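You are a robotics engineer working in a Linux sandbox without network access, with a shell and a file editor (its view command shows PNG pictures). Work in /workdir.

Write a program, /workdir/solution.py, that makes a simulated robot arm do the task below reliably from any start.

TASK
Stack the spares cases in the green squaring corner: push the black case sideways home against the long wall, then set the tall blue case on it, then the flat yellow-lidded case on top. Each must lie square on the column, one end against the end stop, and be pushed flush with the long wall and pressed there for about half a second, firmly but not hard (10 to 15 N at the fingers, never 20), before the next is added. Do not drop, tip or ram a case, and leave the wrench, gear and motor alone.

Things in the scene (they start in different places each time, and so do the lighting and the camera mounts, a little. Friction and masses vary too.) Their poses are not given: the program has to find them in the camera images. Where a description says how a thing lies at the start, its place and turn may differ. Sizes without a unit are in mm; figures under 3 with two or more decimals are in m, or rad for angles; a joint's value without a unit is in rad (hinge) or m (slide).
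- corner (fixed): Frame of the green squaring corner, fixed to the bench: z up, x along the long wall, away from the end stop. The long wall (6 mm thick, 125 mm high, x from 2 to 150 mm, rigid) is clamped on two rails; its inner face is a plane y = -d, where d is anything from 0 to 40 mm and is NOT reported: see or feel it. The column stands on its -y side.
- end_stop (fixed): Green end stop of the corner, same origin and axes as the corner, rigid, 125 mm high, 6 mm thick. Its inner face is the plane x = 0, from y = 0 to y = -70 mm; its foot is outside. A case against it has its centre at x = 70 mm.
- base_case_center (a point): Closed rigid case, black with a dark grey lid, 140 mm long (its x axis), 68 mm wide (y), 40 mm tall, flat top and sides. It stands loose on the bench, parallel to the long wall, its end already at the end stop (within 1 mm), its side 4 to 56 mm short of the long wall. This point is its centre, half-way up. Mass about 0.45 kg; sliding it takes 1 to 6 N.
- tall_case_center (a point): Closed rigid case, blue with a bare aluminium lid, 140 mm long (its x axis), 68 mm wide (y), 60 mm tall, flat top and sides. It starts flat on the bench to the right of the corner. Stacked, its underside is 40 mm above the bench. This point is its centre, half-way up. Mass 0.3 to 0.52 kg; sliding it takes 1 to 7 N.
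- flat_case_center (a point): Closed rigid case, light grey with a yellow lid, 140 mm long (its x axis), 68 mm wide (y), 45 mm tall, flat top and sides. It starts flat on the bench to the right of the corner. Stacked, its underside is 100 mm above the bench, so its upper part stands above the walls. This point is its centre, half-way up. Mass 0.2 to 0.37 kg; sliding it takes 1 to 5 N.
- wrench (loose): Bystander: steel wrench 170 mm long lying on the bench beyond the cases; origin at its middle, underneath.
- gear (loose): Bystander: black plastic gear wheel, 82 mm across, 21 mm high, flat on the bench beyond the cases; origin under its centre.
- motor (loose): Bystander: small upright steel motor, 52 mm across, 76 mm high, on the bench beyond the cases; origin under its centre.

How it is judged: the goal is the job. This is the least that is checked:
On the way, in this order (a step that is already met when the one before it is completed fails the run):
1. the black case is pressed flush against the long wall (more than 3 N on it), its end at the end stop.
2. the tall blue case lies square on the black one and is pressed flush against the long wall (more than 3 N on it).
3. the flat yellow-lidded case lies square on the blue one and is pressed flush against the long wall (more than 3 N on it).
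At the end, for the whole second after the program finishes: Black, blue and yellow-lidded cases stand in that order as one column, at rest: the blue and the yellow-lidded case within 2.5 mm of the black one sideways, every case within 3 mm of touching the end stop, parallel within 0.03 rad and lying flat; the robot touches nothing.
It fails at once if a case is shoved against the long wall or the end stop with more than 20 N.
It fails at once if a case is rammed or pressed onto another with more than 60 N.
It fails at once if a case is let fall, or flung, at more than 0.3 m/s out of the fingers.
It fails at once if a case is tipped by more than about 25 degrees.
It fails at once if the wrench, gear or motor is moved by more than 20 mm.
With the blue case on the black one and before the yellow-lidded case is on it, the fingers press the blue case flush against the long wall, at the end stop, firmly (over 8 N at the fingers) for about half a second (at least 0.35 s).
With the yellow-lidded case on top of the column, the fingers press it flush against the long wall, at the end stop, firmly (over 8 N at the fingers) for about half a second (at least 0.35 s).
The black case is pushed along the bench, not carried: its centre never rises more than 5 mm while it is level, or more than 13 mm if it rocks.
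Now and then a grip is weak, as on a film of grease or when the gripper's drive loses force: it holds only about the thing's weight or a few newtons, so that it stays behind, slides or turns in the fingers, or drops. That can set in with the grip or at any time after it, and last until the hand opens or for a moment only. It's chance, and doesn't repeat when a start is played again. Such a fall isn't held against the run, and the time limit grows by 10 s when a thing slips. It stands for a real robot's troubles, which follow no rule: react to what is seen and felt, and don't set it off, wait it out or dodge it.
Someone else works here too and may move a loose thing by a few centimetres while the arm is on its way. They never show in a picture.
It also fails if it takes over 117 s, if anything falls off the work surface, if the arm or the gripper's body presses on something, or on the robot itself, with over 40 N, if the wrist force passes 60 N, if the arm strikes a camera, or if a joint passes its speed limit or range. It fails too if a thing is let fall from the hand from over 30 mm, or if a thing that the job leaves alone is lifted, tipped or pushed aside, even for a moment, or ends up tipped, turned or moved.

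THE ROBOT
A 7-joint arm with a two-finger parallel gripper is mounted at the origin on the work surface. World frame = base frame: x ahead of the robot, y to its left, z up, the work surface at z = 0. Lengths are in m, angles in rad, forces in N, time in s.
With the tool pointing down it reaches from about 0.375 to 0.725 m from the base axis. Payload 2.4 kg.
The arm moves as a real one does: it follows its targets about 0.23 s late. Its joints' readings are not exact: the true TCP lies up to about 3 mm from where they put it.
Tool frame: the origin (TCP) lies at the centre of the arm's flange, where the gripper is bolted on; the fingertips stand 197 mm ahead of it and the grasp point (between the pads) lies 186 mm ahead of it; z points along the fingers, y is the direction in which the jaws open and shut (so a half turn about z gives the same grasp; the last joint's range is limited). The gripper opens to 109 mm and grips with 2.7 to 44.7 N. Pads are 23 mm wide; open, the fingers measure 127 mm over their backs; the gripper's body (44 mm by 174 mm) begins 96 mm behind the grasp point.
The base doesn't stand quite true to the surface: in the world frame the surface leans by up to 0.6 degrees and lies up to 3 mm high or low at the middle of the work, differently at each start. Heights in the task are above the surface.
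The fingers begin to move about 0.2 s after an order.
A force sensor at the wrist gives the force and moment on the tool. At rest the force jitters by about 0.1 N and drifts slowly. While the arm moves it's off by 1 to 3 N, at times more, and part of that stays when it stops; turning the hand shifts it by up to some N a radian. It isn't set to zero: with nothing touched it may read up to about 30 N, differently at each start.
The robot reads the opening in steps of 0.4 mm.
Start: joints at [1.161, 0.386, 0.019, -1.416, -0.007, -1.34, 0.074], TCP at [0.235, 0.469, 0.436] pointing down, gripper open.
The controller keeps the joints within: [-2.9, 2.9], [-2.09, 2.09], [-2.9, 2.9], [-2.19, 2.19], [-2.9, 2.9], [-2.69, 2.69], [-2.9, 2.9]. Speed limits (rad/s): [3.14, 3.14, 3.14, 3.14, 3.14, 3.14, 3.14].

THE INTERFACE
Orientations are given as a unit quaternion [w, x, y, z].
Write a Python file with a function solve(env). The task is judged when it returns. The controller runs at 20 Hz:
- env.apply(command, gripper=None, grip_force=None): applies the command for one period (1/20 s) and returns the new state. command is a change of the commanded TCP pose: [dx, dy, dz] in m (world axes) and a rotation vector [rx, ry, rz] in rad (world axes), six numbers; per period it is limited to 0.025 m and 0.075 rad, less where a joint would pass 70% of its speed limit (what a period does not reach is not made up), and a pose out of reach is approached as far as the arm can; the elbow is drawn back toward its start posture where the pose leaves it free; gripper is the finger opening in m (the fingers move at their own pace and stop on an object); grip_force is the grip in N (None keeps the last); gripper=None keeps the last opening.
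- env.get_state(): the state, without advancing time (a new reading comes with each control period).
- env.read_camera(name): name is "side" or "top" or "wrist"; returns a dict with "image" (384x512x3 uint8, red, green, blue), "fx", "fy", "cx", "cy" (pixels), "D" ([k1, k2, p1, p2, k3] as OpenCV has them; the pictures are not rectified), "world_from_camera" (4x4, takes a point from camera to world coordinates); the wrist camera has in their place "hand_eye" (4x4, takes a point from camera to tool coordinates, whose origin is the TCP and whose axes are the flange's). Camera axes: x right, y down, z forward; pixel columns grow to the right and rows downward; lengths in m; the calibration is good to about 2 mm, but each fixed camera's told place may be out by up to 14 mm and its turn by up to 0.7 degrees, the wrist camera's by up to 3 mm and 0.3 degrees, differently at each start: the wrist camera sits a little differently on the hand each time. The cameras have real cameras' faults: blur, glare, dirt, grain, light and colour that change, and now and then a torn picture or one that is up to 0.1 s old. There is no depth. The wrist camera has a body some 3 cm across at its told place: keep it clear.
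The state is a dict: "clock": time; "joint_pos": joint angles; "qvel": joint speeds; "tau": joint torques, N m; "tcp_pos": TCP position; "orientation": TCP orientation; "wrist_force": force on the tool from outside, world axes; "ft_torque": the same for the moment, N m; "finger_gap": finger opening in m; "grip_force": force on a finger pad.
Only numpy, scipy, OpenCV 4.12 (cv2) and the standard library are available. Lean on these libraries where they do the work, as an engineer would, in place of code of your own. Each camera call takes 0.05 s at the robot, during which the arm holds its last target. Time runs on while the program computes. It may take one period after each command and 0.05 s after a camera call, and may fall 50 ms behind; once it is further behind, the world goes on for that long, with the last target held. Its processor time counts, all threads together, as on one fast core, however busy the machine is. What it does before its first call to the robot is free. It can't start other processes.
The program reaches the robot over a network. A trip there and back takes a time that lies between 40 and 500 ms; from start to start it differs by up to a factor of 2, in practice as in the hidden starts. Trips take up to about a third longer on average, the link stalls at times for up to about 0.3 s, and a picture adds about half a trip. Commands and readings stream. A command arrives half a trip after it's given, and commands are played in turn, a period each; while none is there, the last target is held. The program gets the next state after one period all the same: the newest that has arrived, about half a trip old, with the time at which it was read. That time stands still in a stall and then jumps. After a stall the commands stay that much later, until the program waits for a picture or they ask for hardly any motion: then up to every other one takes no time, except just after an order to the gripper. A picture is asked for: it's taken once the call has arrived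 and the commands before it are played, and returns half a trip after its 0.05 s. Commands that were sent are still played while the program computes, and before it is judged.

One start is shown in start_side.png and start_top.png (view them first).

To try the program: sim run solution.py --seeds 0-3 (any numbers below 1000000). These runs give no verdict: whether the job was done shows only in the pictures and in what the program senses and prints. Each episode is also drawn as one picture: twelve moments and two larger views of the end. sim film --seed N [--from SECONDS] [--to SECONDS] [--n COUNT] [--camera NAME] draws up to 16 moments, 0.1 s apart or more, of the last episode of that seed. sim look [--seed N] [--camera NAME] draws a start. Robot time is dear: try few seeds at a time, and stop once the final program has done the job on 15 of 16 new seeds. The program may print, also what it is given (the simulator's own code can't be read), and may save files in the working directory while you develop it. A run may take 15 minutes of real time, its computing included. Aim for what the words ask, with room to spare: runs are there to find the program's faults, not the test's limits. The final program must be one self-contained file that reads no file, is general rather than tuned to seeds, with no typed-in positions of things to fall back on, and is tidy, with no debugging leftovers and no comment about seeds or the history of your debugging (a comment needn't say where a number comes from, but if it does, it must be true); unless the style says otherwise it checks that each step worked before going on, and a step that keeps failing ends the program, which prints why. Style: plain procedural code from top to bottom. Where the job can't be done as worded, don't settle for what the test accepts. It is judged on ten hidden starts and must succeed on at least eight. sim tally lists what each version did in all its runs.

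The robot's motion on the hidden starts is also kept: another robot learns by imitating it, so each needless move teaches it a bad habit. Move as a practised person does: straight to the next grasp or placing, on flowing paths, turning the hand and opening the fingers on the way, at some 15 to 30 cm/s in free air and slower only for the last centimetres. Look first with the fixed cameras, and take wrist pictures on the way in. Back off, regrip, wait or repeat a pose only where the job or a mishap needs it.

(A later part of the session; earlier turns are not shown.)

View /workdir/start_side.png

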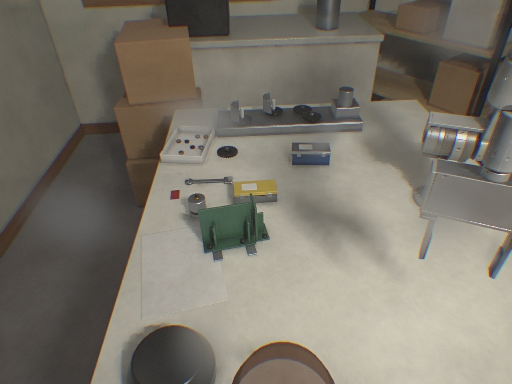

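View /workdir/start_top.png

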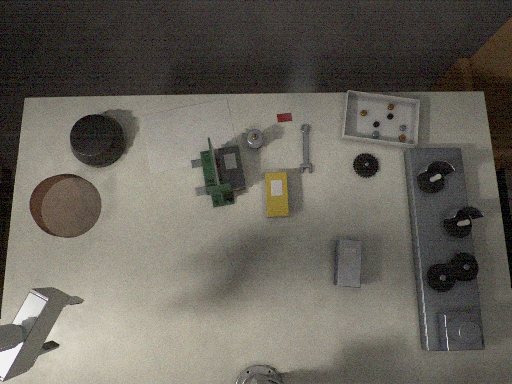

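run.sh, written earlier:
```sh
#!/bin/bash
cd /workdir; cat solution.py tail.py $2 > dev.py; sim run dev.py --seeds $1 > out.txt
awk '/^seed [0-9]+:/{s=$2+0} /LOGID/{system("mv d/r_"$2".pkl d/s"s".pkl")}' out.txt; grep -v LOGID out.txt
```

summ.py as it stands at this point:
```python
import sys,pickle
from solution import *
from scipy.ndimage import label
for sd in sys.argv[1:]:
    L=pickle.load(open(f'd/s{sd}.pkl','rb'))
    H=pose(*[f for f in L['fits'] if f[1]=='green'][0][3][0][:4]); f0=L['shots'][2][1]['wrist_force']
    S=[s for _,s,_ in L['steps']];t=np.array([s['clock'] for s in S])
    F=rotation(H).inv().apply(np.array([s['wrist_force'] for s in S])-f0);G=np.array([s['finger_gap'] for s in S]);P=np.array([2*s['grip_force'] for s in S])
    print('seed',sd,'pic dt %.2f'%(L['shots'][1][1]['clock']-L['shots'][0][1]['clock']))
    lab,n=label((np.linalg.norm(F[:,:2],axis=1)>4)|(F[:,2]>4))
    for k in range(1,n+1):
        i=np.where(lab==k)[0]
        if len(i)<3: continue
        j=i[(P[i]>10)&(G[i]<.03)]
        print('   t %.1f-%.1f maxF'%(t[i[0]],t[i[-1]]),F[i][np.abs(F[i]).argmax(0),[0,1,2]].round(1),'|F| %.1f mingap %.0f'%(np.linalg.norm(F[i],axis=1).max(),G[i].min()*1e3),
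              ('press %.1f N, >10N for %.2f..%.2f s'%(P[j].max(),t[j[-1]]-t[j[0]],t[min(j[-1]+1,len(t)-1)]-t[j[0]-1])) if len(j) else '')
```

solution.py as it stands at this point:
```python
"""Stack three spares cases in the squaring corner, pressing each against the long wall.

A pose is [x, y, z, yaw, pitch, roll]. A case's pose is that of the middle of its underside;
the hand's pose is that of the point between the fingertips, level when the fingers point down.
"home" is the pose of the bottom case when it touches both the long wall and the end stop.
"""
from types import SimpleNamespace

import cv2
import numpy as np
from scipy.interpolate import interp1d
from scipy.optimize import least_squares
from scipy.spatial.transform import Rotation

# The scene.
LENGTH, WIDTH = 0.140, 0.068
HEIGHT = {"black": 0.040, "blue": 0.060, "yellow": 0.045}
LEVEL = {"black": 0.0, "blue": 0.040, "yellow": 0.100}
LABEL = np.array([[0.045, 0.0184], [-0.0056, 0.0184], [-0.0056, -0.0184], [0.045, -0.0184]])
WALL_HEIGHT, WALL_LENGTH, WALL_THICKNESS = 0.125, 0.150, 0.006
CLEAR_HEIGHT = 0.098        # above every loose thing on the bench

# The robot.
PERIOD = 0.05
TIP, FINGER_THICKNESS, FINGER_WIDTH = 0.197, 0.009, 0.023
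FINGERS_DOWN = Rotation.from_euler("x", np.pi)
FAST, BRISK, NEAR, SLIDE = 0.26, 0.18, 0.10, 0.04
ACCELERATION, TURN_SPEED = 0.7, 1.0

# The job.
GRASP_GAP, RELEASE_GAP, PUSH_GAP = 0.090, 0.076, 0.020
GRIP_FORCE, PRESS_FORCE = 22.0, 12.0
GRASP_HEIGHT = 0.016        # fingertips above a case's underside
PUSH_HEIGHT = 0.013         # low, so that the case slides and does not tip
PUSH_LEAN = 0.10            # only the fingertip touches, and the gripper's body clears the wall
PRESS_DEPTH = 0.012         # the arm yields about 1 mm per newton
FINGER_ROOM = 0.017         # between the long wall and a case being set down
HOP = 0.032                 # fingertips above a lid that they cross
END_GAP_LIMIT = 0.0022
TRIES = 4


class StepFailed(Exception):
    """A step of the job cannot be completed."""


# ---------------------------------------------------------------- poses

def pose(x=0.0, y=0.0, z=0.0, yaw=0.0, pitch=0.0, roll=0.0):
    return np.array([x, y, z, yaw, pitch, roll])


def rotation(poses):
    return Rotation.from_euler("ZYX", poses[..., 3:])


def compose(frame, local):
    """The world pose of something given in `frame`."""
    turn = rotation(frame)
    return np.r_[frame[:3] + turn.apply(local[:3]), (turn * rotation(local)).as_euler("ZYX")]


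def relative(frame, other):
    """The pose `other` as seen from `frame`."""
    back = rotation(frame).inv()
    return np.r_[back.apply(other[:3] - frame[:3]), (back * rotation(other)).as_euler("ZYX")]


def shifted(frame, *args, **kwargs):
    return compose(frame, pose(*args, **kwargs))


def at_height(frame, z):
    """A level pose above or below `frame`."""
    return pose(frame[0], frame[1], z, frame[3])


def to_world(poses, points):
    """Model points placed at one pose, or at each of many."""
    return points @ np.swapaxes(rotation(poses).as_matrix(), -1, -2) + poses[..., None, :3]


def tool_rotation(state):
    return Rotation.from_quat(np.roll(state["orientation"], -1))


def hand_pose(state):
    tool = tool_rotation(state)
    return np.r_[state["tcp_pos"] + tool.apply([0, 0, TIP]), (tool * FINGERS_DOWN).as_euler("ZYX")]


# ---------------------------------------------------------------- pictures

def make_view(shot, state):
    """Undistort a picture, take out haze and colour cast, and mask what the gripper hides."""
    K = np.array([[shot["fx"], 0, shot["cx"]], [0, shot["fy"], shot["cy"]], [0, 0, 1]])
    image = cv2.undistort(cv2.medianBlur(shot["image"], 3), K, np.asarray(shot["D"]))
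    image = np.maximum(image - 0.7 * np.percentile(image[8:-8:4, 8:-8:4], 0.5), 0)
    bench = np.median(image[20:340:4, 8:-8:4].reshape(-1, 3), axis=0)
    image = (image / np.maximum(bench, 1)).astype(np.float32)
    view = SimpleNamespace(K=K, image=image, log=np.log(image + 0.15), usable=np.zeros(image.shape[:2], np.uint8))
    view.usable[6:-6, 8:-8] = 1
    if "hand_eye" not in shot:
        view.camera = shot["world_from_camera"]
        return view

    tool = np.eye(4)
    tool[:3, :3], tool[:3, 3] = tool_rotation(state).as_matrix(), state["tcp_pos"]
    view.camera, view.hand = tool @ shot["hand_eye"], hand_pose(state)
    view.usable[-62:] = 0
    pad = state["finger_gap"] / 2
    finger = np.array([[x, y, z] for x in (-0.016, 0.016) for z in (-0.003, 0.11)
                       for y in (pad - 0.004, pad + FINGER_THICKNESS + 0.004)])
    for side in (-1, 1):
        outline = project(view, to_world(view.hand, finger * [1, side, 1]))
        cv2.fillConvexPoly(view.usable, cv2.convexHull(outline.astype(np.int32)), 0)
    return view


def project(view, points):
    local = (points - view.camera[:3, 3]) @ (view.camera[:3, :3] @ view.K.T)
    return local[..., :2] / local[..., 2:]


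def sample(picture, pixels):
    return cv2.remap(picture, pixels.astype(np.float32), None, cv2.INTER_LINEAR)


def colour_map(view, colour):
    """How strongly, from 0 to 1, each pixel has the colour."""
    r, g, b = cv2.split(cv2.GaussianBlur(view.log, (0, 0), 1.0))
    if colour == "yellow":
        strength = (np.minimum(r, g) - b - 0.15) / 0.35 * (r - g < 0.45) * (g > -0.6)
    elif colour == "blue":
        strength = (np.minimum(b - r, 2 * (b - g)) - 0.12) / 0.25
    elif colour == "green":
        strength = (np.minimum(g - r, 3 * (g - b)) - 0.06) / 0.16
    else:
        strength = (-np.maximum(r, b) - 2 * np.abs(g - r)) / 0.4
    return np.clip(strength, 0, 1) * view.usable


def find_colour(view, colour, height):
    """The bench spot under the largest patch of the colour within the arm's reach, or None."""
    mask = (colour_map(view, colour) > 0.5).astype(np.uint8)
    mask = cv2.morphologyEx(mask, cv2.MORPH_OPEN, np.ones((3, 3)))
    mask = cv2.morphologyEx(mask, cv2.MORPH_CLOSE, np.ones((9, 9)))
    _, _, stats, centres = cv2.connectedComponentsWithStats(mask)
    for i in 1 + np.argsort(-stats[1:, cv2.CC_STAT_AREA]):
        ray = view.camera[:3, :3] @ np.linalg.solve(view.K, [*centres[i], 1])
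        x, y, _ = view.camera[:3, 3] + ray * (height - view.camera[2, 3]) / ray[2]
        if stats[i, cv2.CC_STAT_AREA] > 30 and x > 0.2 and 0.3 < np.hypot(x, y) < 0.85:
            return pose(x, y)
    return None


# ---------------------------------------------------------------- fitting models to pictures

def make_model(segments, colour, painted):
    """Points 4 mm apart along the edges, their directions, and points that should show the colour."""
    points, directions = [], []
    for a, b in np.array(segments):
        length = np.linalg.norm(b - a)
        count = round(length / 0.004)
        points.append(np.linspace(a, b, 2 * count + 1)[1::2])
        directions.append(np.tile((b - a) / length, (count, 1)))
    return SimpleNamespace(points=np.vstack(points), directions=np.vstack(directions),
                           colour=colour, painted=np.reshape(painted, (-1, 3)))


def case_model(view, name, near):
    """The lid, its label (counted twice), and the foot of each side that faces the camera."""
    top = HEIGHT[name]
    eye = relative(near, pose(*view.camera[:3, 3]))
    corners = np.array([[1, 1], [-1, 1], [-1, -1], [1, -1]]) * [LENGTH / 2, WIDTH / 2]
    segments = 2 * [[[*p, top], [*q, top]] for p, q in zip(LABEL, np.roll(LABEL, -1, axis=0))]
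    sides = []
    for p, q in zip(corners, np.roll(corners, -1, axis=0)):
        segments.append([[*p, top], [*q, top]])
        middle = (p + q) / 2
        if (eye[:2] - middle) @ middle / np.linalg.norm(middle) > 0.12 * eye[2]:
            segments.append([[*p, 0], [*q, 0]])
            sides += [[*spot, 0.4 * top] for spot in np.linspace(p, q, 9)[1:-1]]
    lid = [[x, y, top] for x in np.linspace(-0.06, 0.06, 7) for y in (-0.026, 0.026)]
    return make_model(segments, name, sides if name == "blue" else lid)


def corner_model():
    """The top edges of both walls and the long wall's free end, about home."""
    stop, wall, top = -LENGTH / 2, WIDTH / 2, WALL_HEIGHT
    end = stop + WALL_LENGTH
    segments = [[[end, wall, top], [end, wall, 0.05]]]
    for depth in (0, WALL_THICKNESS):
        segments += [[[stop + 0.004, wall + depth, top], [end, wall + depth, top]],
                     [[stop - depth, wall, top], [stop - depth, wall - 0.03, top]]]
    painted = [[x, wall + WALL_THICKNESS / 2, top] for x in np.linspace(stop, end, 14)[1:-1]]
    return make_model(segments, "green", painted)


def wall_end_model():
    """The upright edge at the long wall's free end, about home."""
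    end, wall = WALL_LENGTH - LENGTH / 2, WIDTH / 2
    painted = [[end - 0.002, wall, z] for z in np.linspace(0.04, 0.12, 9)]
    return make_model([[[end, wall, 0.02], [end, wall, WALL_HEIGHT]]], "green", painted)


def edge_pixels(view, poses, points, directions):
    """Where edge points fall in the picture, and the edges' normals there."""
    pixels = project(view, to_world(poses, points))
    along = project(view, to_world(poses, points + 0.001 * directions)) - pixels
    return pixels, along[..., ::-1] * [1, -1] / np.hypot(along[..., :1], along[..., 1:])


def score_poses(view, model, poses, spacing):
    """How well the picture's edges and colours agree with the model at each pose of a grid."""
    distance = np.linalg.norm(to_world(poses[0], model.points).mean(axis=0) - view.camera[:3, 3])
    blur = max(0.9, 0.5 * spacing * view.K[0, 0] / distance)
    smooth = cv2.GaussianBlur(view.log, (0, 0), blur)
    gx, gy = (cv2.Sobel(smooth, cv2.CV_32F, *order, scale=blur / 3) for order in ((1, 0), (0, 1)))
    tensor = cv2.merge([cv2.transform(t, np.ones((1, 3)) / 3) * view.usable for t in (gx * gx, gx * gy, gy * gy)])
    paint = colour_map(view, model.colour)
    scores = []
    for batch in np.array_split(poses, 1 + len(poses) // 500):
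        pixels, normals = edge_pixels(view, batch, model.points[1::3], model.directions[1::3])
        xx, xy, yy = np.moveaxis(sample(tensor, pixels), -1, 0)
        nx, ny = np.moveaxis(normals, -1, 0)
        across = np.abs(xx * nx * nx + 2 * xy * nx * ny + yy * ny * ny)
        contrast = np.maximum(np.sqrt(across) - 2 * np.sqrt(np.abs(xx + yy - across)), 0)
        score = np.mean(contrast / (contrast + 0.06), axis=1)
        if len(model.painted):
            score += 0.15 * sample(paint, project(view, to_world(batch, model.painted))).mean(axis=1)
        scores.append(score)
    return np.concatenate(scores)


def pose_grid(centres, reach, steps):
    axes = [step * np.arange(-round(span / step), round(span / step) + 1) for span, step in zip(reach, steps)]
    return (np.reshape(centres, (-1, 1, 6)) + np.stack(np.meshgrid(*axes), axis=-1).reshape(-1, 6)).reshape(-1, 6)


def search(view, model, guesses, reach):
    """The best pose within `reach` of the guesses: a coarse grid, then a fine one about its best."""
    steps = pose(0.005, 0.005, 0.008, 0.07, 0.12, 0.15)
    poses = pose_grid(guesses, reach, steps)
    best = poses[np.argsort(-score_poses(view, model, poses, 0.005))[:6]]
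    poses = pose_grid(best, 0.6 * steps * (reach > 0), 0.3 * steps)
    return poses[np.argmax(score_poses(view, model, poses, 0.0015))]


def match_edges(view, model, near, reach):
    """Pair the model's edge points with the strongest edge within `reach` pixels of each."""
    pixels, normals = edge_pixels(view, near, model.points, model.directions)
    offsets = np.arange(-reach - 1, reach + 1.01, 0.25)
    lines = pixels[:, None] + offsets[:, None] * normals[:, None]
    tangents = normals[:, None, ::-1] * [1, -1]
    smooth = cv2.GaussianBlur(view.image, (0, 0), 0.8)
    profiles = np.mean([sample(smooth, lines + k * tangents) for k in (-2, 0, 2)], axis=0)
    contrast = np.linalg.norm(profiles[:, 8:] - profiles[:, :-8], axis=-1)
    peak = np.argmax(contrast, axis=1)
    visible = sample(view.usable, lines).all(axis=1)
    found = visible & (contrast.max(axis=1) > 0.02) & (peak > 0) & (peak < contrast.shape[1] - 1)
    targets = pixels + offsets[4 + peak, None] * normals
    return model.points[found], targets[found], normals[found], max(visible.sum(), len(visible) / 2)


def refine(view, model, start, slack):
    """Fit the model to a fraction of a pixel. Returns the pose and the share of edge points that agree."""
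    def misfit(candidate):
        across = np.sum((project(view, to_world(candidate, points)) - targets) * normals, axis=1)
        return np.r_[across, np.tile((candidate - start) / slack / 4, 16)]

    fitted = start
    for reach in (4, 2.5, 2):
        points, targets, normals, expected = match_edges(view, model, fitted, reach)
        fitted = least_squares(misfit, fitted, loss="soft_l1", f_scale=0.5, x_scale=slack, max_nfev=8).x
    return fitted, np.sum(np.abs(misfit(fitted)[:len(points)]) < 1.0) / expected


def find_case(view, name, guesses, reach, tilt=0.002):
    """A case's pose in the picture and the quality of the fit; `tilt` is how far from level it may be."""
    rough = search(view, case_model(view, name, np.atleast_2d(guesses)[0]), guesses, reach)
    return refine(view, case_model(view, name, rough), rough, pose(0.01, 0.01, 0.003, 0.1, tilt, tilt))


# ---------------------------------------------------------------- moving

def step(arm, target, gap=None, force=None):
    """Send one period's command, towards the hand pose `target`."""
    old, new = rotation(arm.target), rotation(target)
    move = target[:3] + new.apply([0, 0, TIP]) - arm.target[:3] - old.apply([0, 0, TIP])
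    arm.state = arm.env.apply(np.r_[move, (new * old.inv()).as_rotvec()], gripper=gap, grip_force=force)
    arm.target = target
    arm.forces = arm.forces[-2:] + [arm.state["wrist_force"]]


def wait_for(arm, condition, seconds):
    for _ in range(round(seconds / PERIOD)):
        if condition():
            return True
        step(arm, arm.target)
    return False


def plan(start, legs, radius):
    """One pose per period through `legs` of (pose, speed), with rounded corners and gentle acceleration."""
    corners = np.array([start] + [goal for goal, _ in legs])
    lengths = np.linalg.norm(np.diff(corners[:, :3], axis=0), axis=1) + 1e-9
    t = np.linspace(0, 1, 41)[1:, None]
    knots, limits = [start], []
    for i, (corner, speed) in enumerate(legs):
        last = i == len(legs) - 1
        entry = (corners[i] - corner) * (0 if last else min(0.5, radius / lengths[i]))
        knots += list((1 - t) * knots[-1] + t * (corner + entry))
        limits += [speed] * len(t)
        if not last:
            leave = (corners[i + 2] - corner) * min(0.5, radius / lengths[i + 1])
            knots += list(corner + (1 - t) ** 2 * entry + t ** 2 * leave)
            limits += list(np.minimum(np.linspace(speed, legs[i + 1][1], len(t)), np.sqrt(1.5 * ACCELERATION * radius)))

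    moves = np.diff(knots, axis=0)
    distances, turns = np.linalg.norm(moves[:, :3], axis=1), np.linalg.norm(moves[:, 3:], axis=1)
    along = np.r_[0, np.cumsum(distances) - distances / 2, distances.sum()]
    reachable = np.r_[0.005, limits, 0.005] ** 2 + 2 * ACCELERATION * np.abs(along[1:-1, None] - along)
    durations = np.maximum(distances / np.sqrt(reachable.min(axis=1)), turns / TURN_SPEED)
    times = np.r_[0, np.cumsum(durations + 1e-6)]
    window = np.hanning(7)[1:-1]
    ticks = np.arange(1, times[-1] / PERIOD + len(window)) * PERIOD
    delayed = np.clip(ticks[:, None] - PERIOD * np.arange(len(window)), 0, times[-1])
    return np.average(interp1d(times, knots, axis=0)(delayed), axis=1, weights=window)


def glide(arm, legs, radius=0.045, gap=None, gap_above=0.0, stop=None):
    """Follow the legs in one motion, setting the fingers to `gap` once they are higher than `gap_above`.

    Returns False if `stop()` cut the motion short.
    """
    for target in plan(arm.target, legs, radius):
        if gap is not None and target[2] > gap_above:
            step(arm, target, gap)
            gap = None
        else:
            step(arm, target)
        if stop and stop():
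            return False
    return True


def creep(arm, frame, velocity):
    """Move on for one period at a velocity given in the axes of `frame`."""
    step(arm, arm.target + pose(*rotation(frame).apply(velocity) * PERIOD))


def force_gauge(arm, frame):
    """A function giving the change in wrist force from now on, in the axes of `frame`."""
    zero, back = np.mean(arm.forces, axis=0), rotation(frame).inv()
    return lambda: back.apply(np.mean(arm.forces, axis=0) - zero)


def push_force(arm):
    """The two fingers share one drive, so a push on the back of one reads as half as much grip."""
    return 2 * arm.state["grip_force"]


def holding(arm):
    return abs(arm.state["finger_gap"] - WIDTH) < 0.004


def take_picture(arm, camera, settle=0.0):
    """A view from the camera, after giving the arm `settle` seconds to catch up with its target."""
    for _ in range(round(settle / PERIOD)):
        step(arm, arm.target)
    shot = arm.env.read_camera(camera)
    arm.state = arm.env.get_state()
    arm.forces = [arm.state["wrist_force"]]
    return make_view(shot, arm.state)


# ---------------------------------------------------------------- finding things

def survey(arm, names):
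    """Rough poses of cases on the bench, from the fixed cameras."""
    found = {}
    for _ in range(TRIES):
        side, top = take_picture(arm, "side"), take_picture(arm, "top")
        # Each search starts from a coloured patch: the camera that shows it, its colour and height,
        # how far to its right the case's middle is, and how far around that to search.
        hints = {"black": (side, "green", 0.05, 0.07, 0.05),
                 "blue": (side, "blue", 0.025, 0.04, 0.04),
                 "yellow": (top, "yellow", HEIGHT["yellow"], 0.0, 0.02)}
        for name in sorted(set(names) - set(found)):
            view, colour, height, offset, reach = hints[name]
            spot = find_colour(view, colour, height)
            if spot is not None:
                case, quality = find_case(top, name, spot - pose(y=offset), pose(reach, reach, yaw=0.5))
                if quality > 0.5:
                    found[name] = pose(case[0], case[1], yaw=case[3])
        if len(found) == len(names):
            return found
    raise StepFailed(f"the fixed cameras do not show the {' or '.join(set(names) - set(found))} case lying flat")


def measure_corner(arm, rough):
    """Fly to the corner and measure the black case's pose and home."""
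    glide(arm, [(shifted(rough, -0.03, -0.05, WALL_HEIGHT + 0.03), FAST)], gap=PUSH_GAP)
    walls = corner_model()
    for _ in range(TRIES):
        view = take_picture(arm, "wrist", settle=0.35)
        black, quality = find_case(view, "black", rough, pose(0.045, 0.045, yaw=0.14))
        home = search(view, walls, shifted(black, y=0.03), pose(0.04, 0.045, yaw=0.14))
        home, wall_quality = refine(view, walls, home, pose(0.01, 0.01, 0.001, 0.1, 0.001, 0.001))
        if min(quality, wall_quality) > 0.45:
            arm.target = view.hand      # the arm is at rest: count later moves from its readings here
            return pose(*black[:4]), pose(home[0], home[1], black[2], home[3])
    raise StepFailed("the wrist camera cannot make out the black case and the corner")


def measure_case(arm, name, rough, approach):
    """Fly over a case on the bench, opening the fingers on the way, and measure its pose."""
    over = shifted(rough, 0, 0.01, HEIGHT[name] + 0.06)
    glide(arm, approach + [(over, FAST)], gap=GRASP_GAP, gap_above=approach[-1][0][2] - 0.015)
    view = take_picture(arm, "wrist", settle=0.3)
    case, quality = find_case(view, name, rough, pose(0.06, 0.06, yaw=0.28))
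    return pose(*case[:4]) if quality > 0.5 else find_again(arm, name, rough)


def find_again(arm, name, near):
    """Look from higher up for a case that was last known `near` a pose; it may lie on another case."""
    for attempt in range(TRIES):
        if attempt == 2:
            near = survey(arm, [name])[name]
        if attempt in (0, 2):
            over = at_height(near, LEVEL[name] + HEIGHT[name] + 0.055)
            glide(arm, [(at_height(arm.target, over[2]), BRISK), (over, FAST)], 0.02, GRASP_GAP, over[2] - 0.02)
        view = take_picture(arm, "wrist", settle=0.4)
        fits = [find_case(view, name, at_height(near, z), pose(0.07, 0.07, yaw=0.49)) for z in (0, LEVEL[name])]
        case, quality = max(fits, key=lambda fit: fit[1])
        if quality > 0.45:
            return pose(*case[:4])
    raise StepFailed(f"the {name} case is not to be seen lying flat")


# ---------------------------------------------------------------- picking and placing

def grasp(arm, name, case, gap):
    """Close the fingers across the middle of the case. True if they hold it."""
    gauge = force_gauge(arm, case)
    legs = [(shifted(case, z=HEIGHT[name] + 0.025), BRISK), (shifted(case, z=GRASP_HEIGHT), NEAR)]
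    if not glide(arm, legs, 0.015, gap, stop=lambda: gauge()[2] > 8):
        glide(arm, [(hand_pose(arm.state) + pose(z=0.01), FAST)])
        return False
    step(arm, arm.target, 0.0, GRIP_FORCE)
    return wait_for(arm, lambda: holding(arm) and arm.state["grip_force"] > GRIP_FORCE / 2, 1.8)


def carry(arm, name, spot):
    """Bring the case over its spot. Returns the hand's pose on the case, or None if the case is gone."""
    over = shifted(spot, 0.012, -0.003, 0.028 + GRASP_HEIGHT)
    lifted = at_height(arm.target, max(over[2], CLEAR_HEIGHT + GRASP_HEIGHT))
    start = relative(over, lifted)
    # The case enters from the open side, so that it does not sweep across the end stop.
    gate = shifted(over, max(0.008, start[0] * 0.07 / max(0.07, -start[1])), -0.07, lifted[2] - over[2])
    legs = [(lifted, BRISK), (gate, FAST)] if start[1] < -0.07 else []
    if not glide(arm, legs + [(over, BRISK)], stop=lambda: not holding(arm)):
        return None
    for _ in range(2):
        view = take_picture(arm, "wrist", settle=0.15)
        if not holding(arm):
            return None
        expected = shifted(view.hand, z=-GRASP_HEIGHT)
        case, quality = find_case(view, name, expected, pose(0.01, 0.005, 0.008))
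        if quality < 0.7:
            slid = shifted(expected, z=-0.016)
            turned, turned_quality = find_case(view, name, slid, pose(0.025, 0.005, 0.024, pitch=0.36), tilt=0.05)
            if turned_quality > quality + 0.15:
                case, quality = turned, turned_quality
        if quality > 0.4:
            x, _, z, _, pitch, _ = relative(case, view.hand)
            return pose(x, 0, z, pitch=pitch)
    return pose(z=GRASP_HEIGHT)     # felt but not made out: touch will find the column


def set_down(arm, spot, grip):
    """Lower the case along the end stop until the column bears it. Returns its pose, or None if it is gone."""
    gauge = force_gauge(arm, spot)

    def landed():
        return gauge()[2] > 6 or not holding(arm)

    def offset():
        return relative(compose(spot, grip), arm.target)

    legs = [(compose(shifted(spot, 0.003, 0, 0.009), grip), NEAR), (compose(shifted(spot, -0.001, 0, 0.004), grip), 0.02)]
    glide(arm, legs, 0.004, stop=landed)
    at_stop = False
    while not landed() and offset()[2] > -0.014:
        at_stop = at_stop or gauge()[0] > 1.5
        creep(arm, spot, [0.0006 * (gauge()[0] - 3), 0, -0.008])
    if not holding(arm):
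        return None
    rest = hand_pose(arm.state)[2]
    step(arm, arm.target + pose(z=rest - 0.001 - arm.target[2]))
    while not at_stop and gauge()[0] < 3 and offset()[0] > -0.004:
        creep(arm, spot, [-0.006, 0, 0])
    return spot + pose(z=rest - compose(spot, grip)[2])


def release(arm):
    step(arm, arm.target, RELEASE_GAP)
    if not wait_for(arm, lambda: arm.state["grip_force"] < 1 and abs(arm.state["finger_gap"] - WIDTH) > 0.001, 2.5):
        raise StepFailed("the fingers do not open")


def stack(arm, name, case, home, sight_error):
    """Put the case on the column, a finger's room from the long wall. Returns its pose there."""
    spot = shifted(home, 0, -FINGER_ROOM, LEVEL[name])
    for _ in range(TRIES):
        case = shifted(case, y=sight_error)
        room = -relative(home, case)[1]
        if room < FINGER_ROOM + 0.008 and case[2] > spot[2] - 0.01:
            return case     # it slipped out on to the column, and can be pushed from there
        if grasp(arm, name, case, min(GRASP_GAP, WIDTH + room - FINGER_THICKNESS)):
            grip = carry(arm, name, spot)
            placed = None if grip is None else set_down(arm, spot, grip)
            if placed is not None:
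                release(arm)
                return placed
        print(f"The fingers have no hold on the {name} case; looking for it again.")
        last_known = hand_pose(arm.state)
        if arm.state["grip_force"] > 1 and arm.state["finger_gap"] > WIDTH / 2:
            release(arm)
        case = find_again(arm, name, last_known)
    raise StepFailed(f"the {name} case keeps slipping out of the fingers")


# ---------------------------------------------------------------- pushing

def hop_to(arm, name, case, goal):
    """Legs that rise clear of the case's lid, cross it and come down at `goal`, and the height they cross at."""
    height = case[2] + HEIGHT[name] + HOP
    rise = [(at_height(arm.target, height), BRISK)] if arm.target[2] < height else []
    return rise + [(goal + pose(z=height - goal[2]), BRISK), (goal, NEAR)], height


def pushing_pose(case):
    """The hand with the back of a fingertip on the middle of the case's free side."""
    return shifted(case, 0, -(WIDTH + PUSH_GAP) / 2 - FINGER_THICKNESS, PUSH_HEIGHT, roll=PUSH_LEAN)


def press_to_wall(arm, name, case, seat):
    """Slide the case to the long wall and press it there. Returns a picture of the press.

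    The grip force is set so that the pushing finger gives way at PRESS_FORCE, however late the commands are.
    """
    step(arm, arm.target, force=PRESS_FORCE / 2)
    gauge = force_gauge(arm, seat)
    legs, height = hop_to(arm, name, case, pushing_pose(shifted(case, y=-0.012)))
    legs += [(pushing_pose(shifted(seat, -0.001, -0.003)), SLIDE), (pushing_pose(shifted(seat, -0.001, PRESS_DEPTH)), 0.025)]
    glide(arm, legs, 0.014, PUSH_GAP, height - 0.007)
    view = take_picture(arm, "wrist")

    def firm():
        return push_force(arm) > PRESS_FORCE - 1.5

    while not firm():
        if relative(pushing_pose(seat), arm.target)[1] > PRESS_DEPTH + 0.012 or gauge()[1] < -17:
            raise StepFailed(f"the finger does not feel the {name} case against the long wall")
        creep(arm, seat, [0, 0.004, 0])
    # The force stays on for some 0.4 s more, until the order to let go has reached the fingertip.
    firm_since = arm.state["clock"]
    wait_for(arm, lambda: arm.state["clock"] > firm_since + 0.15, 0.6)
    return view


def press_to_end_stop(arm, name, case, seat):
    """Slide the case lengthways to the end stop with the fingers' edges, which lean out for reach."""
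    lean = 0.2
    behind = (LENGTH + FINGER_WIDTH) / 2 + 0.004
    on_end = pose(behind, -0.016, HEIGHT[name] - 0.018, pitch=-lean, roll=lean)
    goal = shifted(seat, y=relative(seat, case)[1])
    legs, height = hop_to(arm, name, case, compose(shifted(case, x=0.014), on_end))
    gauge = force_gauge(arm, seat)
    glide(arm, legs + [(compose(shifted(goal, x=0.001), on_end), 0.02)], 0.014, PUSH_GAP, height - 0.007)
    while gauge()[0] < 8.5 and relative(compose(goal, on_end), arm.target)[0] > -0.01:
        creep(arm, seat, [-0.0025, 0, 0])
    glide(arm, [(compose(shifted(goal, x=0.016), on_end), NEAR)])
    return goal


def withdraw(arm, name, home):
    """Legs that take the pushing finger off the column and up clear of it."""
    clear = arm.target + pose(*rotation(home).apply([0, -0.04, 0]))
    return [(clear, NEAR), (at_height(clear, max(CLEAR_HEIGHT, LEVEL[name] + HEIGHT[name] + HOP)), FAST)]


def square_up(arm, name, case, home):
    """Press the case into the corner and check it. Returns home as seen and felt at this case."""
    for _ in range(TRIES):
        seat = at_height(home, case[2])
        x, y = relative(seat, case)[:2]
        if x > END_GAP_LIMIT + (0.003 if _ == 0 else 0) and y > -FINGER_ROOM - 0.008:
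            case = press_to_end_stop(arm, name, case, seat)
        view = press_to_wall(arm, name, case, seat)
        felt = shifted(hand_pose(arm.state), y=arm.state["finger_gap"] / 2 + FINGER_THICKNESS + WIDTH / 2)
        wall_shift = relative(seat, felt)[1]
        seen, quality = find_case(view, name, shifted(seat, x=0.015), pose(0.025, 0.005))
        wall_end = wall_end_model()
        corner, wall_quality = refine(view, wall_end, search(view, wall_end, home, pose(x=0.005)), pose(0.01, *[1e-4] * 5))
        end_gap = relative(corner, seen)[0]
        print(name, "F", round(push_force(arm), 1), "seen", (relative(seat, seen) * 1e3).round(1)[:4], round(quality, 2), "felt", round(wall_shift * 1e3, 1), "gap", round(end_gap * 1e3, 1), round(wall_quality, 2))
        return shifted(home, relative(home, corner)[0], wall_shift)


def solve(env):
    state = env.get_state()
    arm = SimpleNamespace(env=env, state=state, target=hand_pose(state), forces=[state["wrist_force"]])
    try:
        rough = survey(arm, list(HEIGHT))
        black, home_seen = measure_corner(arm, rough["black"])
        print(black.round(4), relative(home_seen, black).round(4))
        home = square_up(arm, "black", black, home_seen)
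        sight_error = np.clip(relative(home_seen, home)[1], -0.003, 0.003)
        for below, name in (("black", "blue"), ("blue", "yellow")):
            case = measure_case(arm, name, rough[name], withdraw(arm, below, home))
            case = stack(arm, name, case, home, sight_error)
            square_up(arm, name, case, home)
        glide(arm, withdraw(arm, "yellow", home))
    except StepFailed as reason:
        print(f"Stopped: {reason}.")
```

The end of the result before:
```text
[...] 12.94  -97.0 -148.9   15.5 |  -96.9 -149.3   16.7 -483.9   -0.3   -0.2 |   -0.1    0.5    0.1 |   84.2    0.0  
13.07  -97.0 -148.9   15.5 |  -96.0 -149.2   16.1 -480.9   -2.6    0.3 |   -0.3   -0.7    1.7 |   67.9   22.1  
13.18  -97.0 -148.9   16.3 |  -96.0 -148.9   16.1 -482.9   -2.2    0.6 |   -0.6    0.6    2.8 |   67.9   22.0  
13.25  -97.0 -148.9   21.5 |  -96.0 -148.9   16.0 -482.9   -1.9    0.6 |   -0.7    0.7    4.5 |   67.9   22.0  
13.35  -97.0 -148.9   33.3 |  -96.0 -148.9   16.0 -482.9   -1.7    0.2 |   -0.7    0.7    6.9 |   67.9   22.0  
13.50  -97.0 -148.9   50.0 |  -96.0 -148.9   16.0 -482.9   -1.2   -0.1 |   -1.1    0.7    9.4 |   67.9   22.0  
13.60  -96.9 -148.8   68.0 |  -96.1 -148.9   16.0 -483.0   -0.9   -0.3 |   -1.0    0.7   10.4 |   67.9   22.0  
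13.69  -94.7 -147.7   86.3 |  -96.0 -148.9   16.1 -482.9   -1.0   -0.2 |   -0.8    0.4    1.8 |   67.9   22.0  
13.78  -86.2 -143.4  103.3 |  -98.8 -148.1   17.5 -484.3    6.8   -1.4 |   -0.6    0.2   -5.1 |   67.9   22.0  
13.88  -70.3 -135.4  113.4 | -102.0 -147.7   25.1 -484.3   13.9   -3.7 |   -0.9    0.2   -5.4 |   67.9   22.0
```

```bash
cd /workdir; python3 - <<'E'
s=open('solution.py').read()
def rep(a,b):
    global s
    assert s.count(a)==1,a
    s=s.replace(a,b)
def between(a,b,new):
    global s
    i=s.index(a);j=s.index(b,i) if b else len(s)
    s=s[:i]+new+s[j:]
rep("0.090, 0.076, 0.020","0.090, 0.076, 0.022")
rep("GRASP_HEIGHT = 0.016","GRASP_HEIGHT = 0.018")
rep("PRESS_DEPTH = 0.012         # the arm yields about 1 mm per newton","PRESS_DEPTH = 0.018         # the arm yields 1 to 1.5 mm per newton")
rep("END_GAP_LIMIT = 0.0022\n","END_TOLERANCE, SIDE_TOLERANCE, YAW_TOLERANCE = 0.0027, 0.002, 0.025\n")
rep('''        outline = project(view, to_world(view.hand, finger * [1, side, 1]))
        cv2.fillConvexPoly(view.usable, cv2.convexHull(outline.astype(np.int32)), 0)
    return view
''','''        ignore(view, to_world(view.hand, finger * [1, side, 1]))
    return view


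def ignore(view, points):
    """Leave out the part of the picture that the points enclose."""
    cv2.fillConvexPoly(view.usable, cv2.convexHull(project(view, points).astype(np.int32)), 0)
''')
rep("LABEL =","CORNERS = np.array([[1, 1], [-1, 1], [-1, -1], [1, -1]]) * [LENGTH / 2, WIDTH / 2]\nLABEL =")
rep("LEVEL = ",'LID = {"black": "dark", "blue": "metal", "yellow": "yellow"}\nLEVEL = ')
between("def colour_map","def find_colour",'''def colour_map(view, colour):
    """How strongly, from 0 to 1, each pixel has the colour."""
    r, g, b = cv2.split(cv2.GaussianBlur(view.log, (0, 0), 1.0))
    if colour == "yellow":
        strength = (np.minimum(r, g) - b - 0.15) / 0.35 * (r - g < 0.45) * (g > -0.6)
    elif colour == "blue":
        strength = (np.minimum(b - r, 2 * (b - g)) - 0.12) / 0.25
    elif colour == "green":
        strength = (np.minimum(g - r, 3 * (g - b)) - 0.06) / 0.16
    elif colour == "metal":
        strength = (0.5 - np.abs(r - b)) / 0.25
    else:
        strength = 0.6 - np.maximum(r, b) - 2 * np.abs(g - r) - np.abs(r - b)
    return np.clip(strength, 0, 1) * view.usable


''')
between("def case_model","def corner_model",'''def case_model(view, name, near):
    """The lid, its label (counted twice), and the foot of each side that faces the camera."""
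    top = HEIGHT[name]
    eye = relative(near, pose(*view.camera[:3, 3]))
    segments = 2 * [[[*p, top], [*q, top]] for p, q in zip(LABEL, np.roll(LABEL, -1, axis=0))]
    for p, q in zip(CORNERS, np.roll(CORNERS, -1, axis=0)):
        segments.append([[*p, top], [*q, top]])
        middle = (p + q) / 2
        if (eye[:2] - middle) @ middle / np.linalg.norm(middle) > 0.12 * eye[2]:
            segments.append([[*p, 0], [*q, 0]])
    lid = [[x, y, top] for x in np.linspace(-0.06, 0.06, 7) for y in (-0.026, 0.026)]
    return make_model(segments, LID[name], lid)


''')
rep("np.reshape(painted, (-1, 3))","np.array(painted)")
between("        score = np.mean(contrast","    return np.concatenate(scores)",'''        coloured = sample(paint, project(view, to_world(batch, model.painted))).mean(axis=1)
        scores.append(np.mean(contrast / (contrast + 0.06), axis=1) * (0.5 + coloured))
''')
rep("for k in (-2, 0, 2)","for k in range(-4, 5, 2)")
between("def measure_case","# ---------------------------------------------------------------- picking",'''def look_for(arm, name, near, home, levels, reach):
    """The pose of a case lying flat at one of the `levels` in a wrist picture, or None."""
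    view = take_picture(arm, "wrist", settle=0.3)
    fits = []
    for z in sorted(levels, reverse=True):
        if z == 0:      # the lid of the column is not the one sought
            ignore(view, to_world(shifted(home, z=LEVEL[name]), np.c_[1.1 * CORNERS, np.zeros(4)]))
        case, quality = find_case(view, name, at_height(near, z), reach)
        if quality > 0.42 and abs(case[2] - z) < 0.013:
            fits.append((quality, pose(*case[:4])))
    return max(fits, key=lambda fit: fit[0])[1] if fits else None


def measure_case(arm, name, rough, home, approach):
    """Fly on from the `approach` legs to above a case, opening the fingers on the way, and measure its pose."""
    over = shifted(rough, 0, 0.01, HEIGHT[name] + 0.055)
    glide(arm, approach + [(over, FAST)], gap=GRASP_GAP, gap_above=approach[-1][0][2] - 0.012)
    case = look_for(arm, name, rough, home, [0], pose(0.06, 0.06, yaw=0.28))
    if case is None:
        case = look_for(arm, name, rough, home, [0], pose(0.07, 0.07, yaw=0.49))
    return find_again(arm, name, rough, home) if case is None else case


def find_again(arm, name, near, home):
    """Look from higher up for a case last known `near` a pose; if need be, ask the fixed cameras where."""
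    height = LEVEL[name] + HEIGHT[name] + 0.055
    for attempt in range(TRIES):
        if attempt == 2:
            near = survey(arm, [name])[name]
        if attempt in (0, 2):
            legs = [(at_height(arm.target, height), BRISK), (at_height(near, height), FAST)]
            glide(arm, legs, 0.02, GRASP_GAP, height - 0.012)
        case = look_for(arm, name, near, home, [0, LEVEL[name]], pose(0.07, 0.07, yaw=0.49))
        if case is not None:
            return case
    raise StepFailed(f"the {name} case is not to be seen lying flat")


''')
rep('''    legs = [(shifted(case, z=HEIGHT[name] + 0.025), BRISK), (shifted''','''    above = at_height(case, max(case[2] + HEIGHT[name] + 0.025, arm.target[2] - 0.04))
    legs = [(above, BRISK), (shifted''')
rep("if start[1] < -0.07 else []","if start[1] < -0.06 else []")
between("def set_down","def release",'''def set_down(arm, spot, grip):
    """Lower the case along the end stop until the column bears it. False if the case is gone."""
    gauge = force_gauge(arm, spot)
    goal = relative(spot, compose(spot, grip))

    def landed():
        from_stop, _, from_below = gauge()
        return from_below > 4 + 0.5 * abs(from_stop) or not holding(arm)

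    def offset(hand):
        return relative(spot, hand) - goal

    legs = [(compose(shifted(spot, 0.003, 0, 0.011), grip), NEAR),
            (compose(shifted(spot, -0.0015, 0, 0.006), grip), 0.02)]
    glide(arm, legs, 0.004, stop=landed)
    at_stop = False
    while not landed() and offset(arm.target)[2] > -0.014:
        at_stop = at_stop or (gauge()[0] > 1.5 and offset(hand_pose(arm.state))[0] < 0.003)
        inward = 0.0007 * (gauge()[0] - 3) if offset(arm.target)[0] > -0.006 else 0
        creep(arm, spot, [inward, 0, -0.007 if at_stop else -0.005])
    if not holding(arm):
        return False
    step(arm, arm.target + pose(z=hand_pose(arm.state)[2] - 0.001 - arm.target[2]))
    while not at_stop and gauge()[0] < 3 and offset(arm.target)[0] > -0.006:
        creep(arm, spot, [-0.004, 0, 0])
    return True


''')
between("def stack","# ---------------------------------------------------------------- pushing",'''def stack(arm, name, case, home, sight_error):
    """Put the case on the column, a finger's room from the long wall. Returns its pose there."""
    spot = shifted(home, 0, -FINGER_ROOM, LEVEL[name])
    for _ in range(TRIES):
        case = shifted(case, y=sight_error)
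        along, across, _, yaw, _, _ = relative(home, case)
        on_column = case[2] > spot[2] - 0.015 and across > -WIDTH / 2
        if on_column and across > -FINGER_ROOM - 0.005:
            return case     # it has slipped on to the column, and is pushed home from there
        room = -across - (0 if on_column else WIDTH) if abs(along) < LENGTH / 2 + FINGER_WIDTH else np.inf
        if room < FINGER_THICKNESS + 0.005:
            raise StepFailed(f"the {name} case lies too close to the column for a finger to fit between them")

        if grasp(arm, name, case, min(GRASP_GAP, WIDTH + room - FINGER_THICKNESS)):
            grip = carry(arm, name, spot)
            if grip is not None and set_down(arm, spot, grip):
                release(arm)
                return spot
        print(f"The fingers have no hold on the {name} case; looking for it again.")
        last_known = hand_pose(arm.state)
        release(arm)
        case = find_again(arm, name, last_known, home)
    raise StepFailed(f"the {name} case keeps slipping out of the fingers")


'''.replace("along, across, _, yaw, _, _ = relative(home, case)","along, across = relative(home, case)[:2]"))
between("def press_to_wall",None,'''def press_to_wall(arm, name, case, seat):
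    """Slide the case to the long wall and press it there. Returns a picture taken during the press.

    The grip force is set so that the pushing finger gives way at PRESS_FORCE. Once that force is reported
    the hand can leave: by the time it does, the press has lasted about half a second.
    """
    step(arm, arm.target, force=PRESS_FORCE / 2)
    gauge = force_gauge(arm, seat)
    flush = pushing_pose(seat)
    # Pushing away from its base the arm also springs down and along the case; the press aims against that.
    outward = np.sin(np.arctan2(flush[1], flush[0]) - seat[3]) - 0.12
    aim = np.array([-0.4 * outward, 1, 0.7 * outward])
    legs, height = hop_to(arm, name, case, pushing_pose(shifted(case, y=-0.012)))
    legs += [(pushing_pose(shifted(seat, x=-0.0007)), SLIDE), (pushing_pose(shifted(seat, *PRESS_DEPTH * aim)), 0.03)]
    glide(arm, legs, 0.014, PUSH_GAP, height - 0.007, stop=lambda: np.abs(gauge()).max() > 16)
    view = take_picture(arm, "wrist", settle=0.1)
    while push_force(arm) < PRESS_FORCE - 1.7:
        if relative(flush, arm.target)[1] > PRESS_DEPTH + 0.012 or np.abs(gauge()).max() > 16:
            raise StepFailed(f"the finger does not feel the {name} case against the long wall")
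        creep(arm, seat, 0.006 * aim)
    return view


def press_to_end_stop(arm, name, case, seat):
    """Slide the case lengthways to the end stop with the fingers' edges. Returns its new pose."""
    # The hand leans towards the base for reach, and away from the long wall to clear it.
    on_end = pose((LENGTH + FINGER_WIDTH) / 2 + 0.003, 0, HEIGHT[name] - 0.012, pitch=-0.2, roll=PUSH_LEAN)
    goal = shifted(seat, y=relative(seat, case)[1])
    legs, height = hop_to(arm, name, case, compose(shifted(goal, x=relative(seat, case)[0] + 0.016), on_end))
    gauge = force_gauge(arm, seat)
    glide(arm, legs + [(compose(goal, on_end), 0.025)], 0.014, PUSH_GAP, height - 0.007)
    while gauge()[0] < 8 and relative(compose(goal, on_end), arm.target)[0] > -0.012:
        creep(arm, seat, [-0.0025, 0, 0])
    glide(arm, [(compose(shifted(goal, x=0.014), on_end), NEAR)])
    return goal


def withdraw(arm, name, home):
    """Legs that take the pushing finger off the column and up clear of it."""
    clear = pushing_pose(shifted(home, 0, -0.022, LEVEL[name] + 0.003))
    return [(clear, BRISK), (at_height(clear, max(CLEAR_HEIGHT, LEVEL[name] + HEIGHT[name] + HOP)), FAST)]


def inspect(arm, view, name, home):
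    """The pressed case's pose, and home as placed by the long wall's free end in the same picture."""
    wall_end = wall_end_model()
    for _ in range(TRIES):
        case, quality = find_case(view, name, shifted(home, 0.015, 0, LEVEL[name]), pose(0.025, 0.005))
        corner = search(view, wall_end, home, pose(x=0.005))
        corner, wall_quality = refine(view, wall_end, corner, pose(0.01, *[1e-4] * 5))
        if quality > 0.4:
            return case, corner if wall_quality > 0.5 else home
        view = take_picture(arm, "wrist")
    raise StepFailed(f"the wrist camera does not show the {name} case on the column")


def square_up(arm, name, case, home, side_tolerance):
    """Press the case into the corner and check how it lies. Returns home as seen and felt there."""
    seat = shifted(home, z=LEVEL[name])
    off_stop = relative(seat, case)[0] > 2 * END_TOLERANCE and relative(seat, case)[1] > -0.025
    for _ in range(TRIES):
        if off_stop:
            case = press_to_end_stop(arm, name, case, seat)
        view = press_to_wall(arm, name, case, seat)
        felt = shifted(hand_pose(arm.state), y=(arm.state["finger_gap"] + WIDTH) / 2 + FINGER_THICKNESS)
        side_gap = -relative(seat, felt)[1]
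        seen, corner = inspect(arm, view, name, home)
        end_gap, _, _, yaw, _, _ = relative(corner, seen)
        print(f"Pressed the {name} case with {push_force(arm):.1f} N: {1000 * side_gap:+.1f} mm sideways, "
              f"{1000 * end_gap:+.1f} mm lengthways, {yaw:+.3f} rad.")
        off_stop = end_gap > END_TOLERANCE
        if not off_stop and side_gap < side_tolerance and abs(yaw) < YAW_TOLERANCE:
            return shifted(corner, y=-side_gap)
        case = shifted(seat, end_gap, -side_gap)
        glide(arm, [(pushing_pose(shifted(case, y=-0.012)), NEAR)])
    raise StepFailed(f"the {name} case will not lie square in the corner")


# ---------------------------------------------------------------- the job

def solve(env):
    state = env.get_state()
    arm = SimpleNamespace(env=env, state=state, target=hand_pose(state), forces=[state["wrist_force"]])
    try:
        rough = survey(arm, list(HEIGHT))
        black, home_seen = measure_corner(arm, rough["black"])
        # Until this first press the long wall has only been seen, to within a few millimetres.
        home = square_up(arm, "black", black, home_seen, side_tolerance=0.007)
        sight_error = np.clip(relative(home_seen, home)[1], -0.003, 0.003)

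        for below, name in (("black", "blue"), ("blue", "yellow")):
            case = measure_case(arm, name, rough[name], home, withdraw(arm, below, home))
            case = stack(arm, name, case, home, sight_error)
            square_up(arm, name, case, home, SIDE_TOLERANCE)

        glide(arm, withdraw(arm, "yellow", home))
        print("The three cases are stacked in the corner.")
    except StepFailed as reason:
        glide(arm, [(hand_pose(arm.state), NEAR)])      # stop leaning on anything
        print(f"Stopped: {reason}.")
''')
rep("    goal = relative(spot, compose(spot, grip))\n","")
rep("relative(spot, hand) - goal","relative(spot, hand) - grip")
open('solution.py','w').write(s)
E
./run.sh 5-8; python3 summ.py 5 6 7 8; cat > q.py <<'E'
import sys,pickle
for sd in sys.argv[1:]:
    L=pickle.load(open(f'd/s{sd}.pkl','rb'));print(sd,' '.join('%d:%s%.2f'%(f[0],f[1][0],f[3][1]) for f in L['fits']))
E
python3 q.py 5 6 7 8
```

```text
seed 5: ran (41.79 s, 1.02 s of it while the program computed)
  peaks (forces smoothed over 0.04 s; joint_speed as a share of its limit): {'wrist_N': 12.31, 'joint_speed': 0.21}
  printed:
    Pressed the black case with 11.8 N: +0.5 mm sideways, -0.9 mm lengthways, -0.001 rad.
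    Pressed the blue case with 11.9 N: +0.4 mm sideways, -0.7 mm lengthways, +0.004 rad.
    Pressed the yellow case with 11.8 N: +1.0 mm sideways, +0.3 mm lengthways, +0.001 rad.
    The three cases are stacked in the corner.
seed 6: ran (48.99 s, 1.09 s of it while the program computed)
  peaks (forces smoothed over 0.04 s; joint_speed as a share of its limit): {'wrist_N': 12.65, 'joint_speed': 0.37}
  printed:
    Pressed the black case with 11.9 N: +3.5 mm sideways, -1.4 mm lengthways, +0.012 rad.
    Pressed the blue case with 11.9 N: +0.0 mm sideways, +24.4 mm lengthways, -0.000 rad.
    Pressed the blue case with 12.0 N: -0.0 mm sideways, -0.3 mm lengthways, -0.002 rad.
    Pressed the yellow case with 11.9 N: +0.0 mm sideways, -6.5 mm lengthways, +0.002 rad.
    The three cases are stacked in the corner.
seed 7: ran (41.19 s, 0.87 s of it while the program computed)
  peaks (forces smoothed over 0.04 s; joint_speed as a share of its limit): {'wrist_N': 17.27, 'joint_speed': 0.29}
  printed:
    Pressed the black case with 11.5 N: +1.4 mm sideways, -0.7 mm lengthways, +0.003 rad.
    Pressed the blue case with 11.6 N: +0.0 mm sideways, -2.0 mm lengthways, +0.009 rad.
    Pressed the yellow case with 11.8 N: +0.9 mm sideways, -0.5 mm lengthways, +0.000 rad.
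    The three cases are stacked in the corner.
seed 8: ran (41.92 s, 0.98 s of it while the program computed)
  peaks (forces smoothed over 0.04 s; joint_speed as a share of its limit): {'wrist_N': 18.07, 'joint_speed': 0.18}; upsets: ['tall_case was moved 16 mm at 10.6 s']
  printed:
    Pressed the black case with 11.5 N: -3.6 mm sideways, -0.8 mm lengthways, -0.004 rad.
    Pressed the blue case with 11.9 N: -0.2 mm sideways, -1.4 mm lengthways, -0.010 rad.
    Pressed the yellow case with 11.9 N: -0.3 mm sideways, -0.0 mm lengthways, -0.006 rad.
    The three cases are stacked in the corner.
seed 5 drawn, picture: /workdir/pics/film_17_5.png
seed 6 drawn, picture: /workdir/pics/film_17_6.png
seed 7 drawn, picture: /workdir/pics/film_17_7.png
seed 8 drawn, picture: /workdir/pics/film_17_8.png
4 run
seed 5 pic dt 0.47
   t 8.9-9.5 maxF [ -3.1 -12.   -3.4] |F| 12.4 mingap 19 press 11.9 N, >10N for 0.43..1.35 s
   t 14.6-14.9 maxF [-0.8  1.5  6.2] |F| 6.4 mingap 68 
   t 20.5-20.8 maxF [ 2.2 -0.6  6.8] |F| 7.0 mingap 68 
   t 24.2-25.6 maxF [ -2.7 -12.2  -2.9] |F| 12.6 mingap 19 press 11.9 N, >10N for 0.54..1.22 s
   t 30.1-30.2 maxF [0.1 0.4 5. ] |F| 5.1 mingap 68 
   t 34.9-35.5 maxF [ 4.8  1.6 10.1] |F| 10.4 mingap 68 
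   t 39.2-39.9 maxF [ -2.7 -12.3  -3.1] |F| 12.7 mingap 19 press 11.8 N, >10N for 0.63..1.28 s
seed 6 pic dt 0.41
   t 7.2-8.4 maxF [ -3.5 -12.4   3.5] |F| 13.1 mingap 9 press 12.1 N, >10N for 1.12..1.27 s
   t 13.2-13.6 maxF [-1.8  1.9 11.3] |F| 11.6 mingap 68 
   t 19.4-20.0 maxF [ 2.2  0.5 12.8] |F| 12.8 mingap 68 
   t 23.2-24.5 maxF [ -4.5 -12.4   2.2] |F| 12.7 mingap 14 press 12.0 N, >10N for 0.54..1.11 s
   t 29.4-30.1 maxF [ 7.5  0.4 -2.2] |F| 7.7 mingap 22 
   t 33.1-34.3 maxF [ -3.3 -12.4   0.5] |F| 12.6 mingap 18 press 12.0 N, >10N for 0.41..1.00 s
   t 38.0-38.3 maxF [0.5 1.1 5.3] |F| 5.4 mingap 68 
   t 42.5-42.9 maxF [ 4.5  1.4 10.8] |F| 11.1 mingap 68 
   t 46.0-47.2 maxF [ -1.3 -12.1  -3.1] |F| 12.4 mingap 15 press 11.9 N, >10N for 0.51..1.12 s
seed 7 pic dt 0.46
   t 6.7-8.2 maxF [  1.6 -11.7  -6.9] |F| 13.4 mingap 10 press 11.5 N, >10N for 0.60..1.27 s
   t 12.8-13.2 maxF [0.7 1.6 5.9] |F| 6.1 mingap 68 
   t 17.6-18.3 maxF [ 6.1 -0.9 -3.8] |F| 7.0 mingap 68 
   t 18.3-18.9 maxF [ 2.9 -2.7 17. ] |F| 17.2 mingap 68 
   t 22.1-23.4 maxF [  2.1 -11.7  -7.4] |F| 13.9 mingap 14 press 11.8 N, >10N for 1.16..1.33 s
   t 33.9-35.0 maxF [ 5.3 -2.8 14.1] |F| 14.4 mingap 68 
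   t 38.0-39.4 maxF [ -0.6 -12.2  -3. ] |F| 12.5 mingap 14 press 11.8 N, >10N for 0.57..1.19 s
seed 8 pic dt 0.40
   t 7.7-8.9 maxF [ -1.8 -12.4  -2.4] |F| 12.4 mingap 21 press 12.1 N, >10N for 0.45..1.08 s
   t 14.1-14.5 maxF [-1.3  0.8 13.2] |F| 13.3 mingap 68 
   t 19.9-21.1 maxF [ 5.9 -1.3 18.8] |F| 18.8 mingap 68 
   t 24.5-25.7 maxF [  1.3 -12.2  -3.5] |F| 12.3 mingap 17 press 11.9 N, >10N for 0.52..1.18 s
   t 29.8-30.1 maxF [ 1.  -1.8  5.8] |F| 6.0 mingap 68 
   t 34.1-35.7 maxF [ 5.8 -1.5 18. ] |F| 18.1 mingap 68 
   t 38.7-40.0 maxF [  1.5 -12.3  -2.2] |F| 12.4 mingap 17 press 12.0 N, >10N for 0.42..1.12 s
5 1:d0.67 1:m0.85 1:y1.00 2:d0.85 2:g0.99 3:d0.79 3:g1.00 4:m0.67 5:m0.65 5:m0.31 6:m0.85 6:g0.92 7:y0.96 8:y0.93 9:y0.79 9:g1.00
6 1:d0.91 1:m0.89 1:y1.00 2:d0.80 2:g0.90 3:d0.80 3:g0.45 4:m0.45 5:m0.64 5:m0.44 6:m0.53 6:g0.58 7:m0.73 7:g0.54 8:y0.84 9:y0.85 10:y0.93 10:g0.62
7 1:d0.64 1:m0.89 1:y0.81 2:d0.83 2:g0.85 3:d0.89 3:g0.48 4:m0.75 5:m0.82 6:m0.61 6:g0.62 7:y0.94 8:y0.95 9:y0.80 9:g0.58
8 1:d0.84 1:m0.85 1:y1.00 2:d0.81 2:g0.81 3:d0.85 3:g0.65 4:m0.63 5:m0.65 5:m0.39 6:m0.54 6:g0.81 7:y0.94 8:y0.97 9:y0.84 9:g0.42
```

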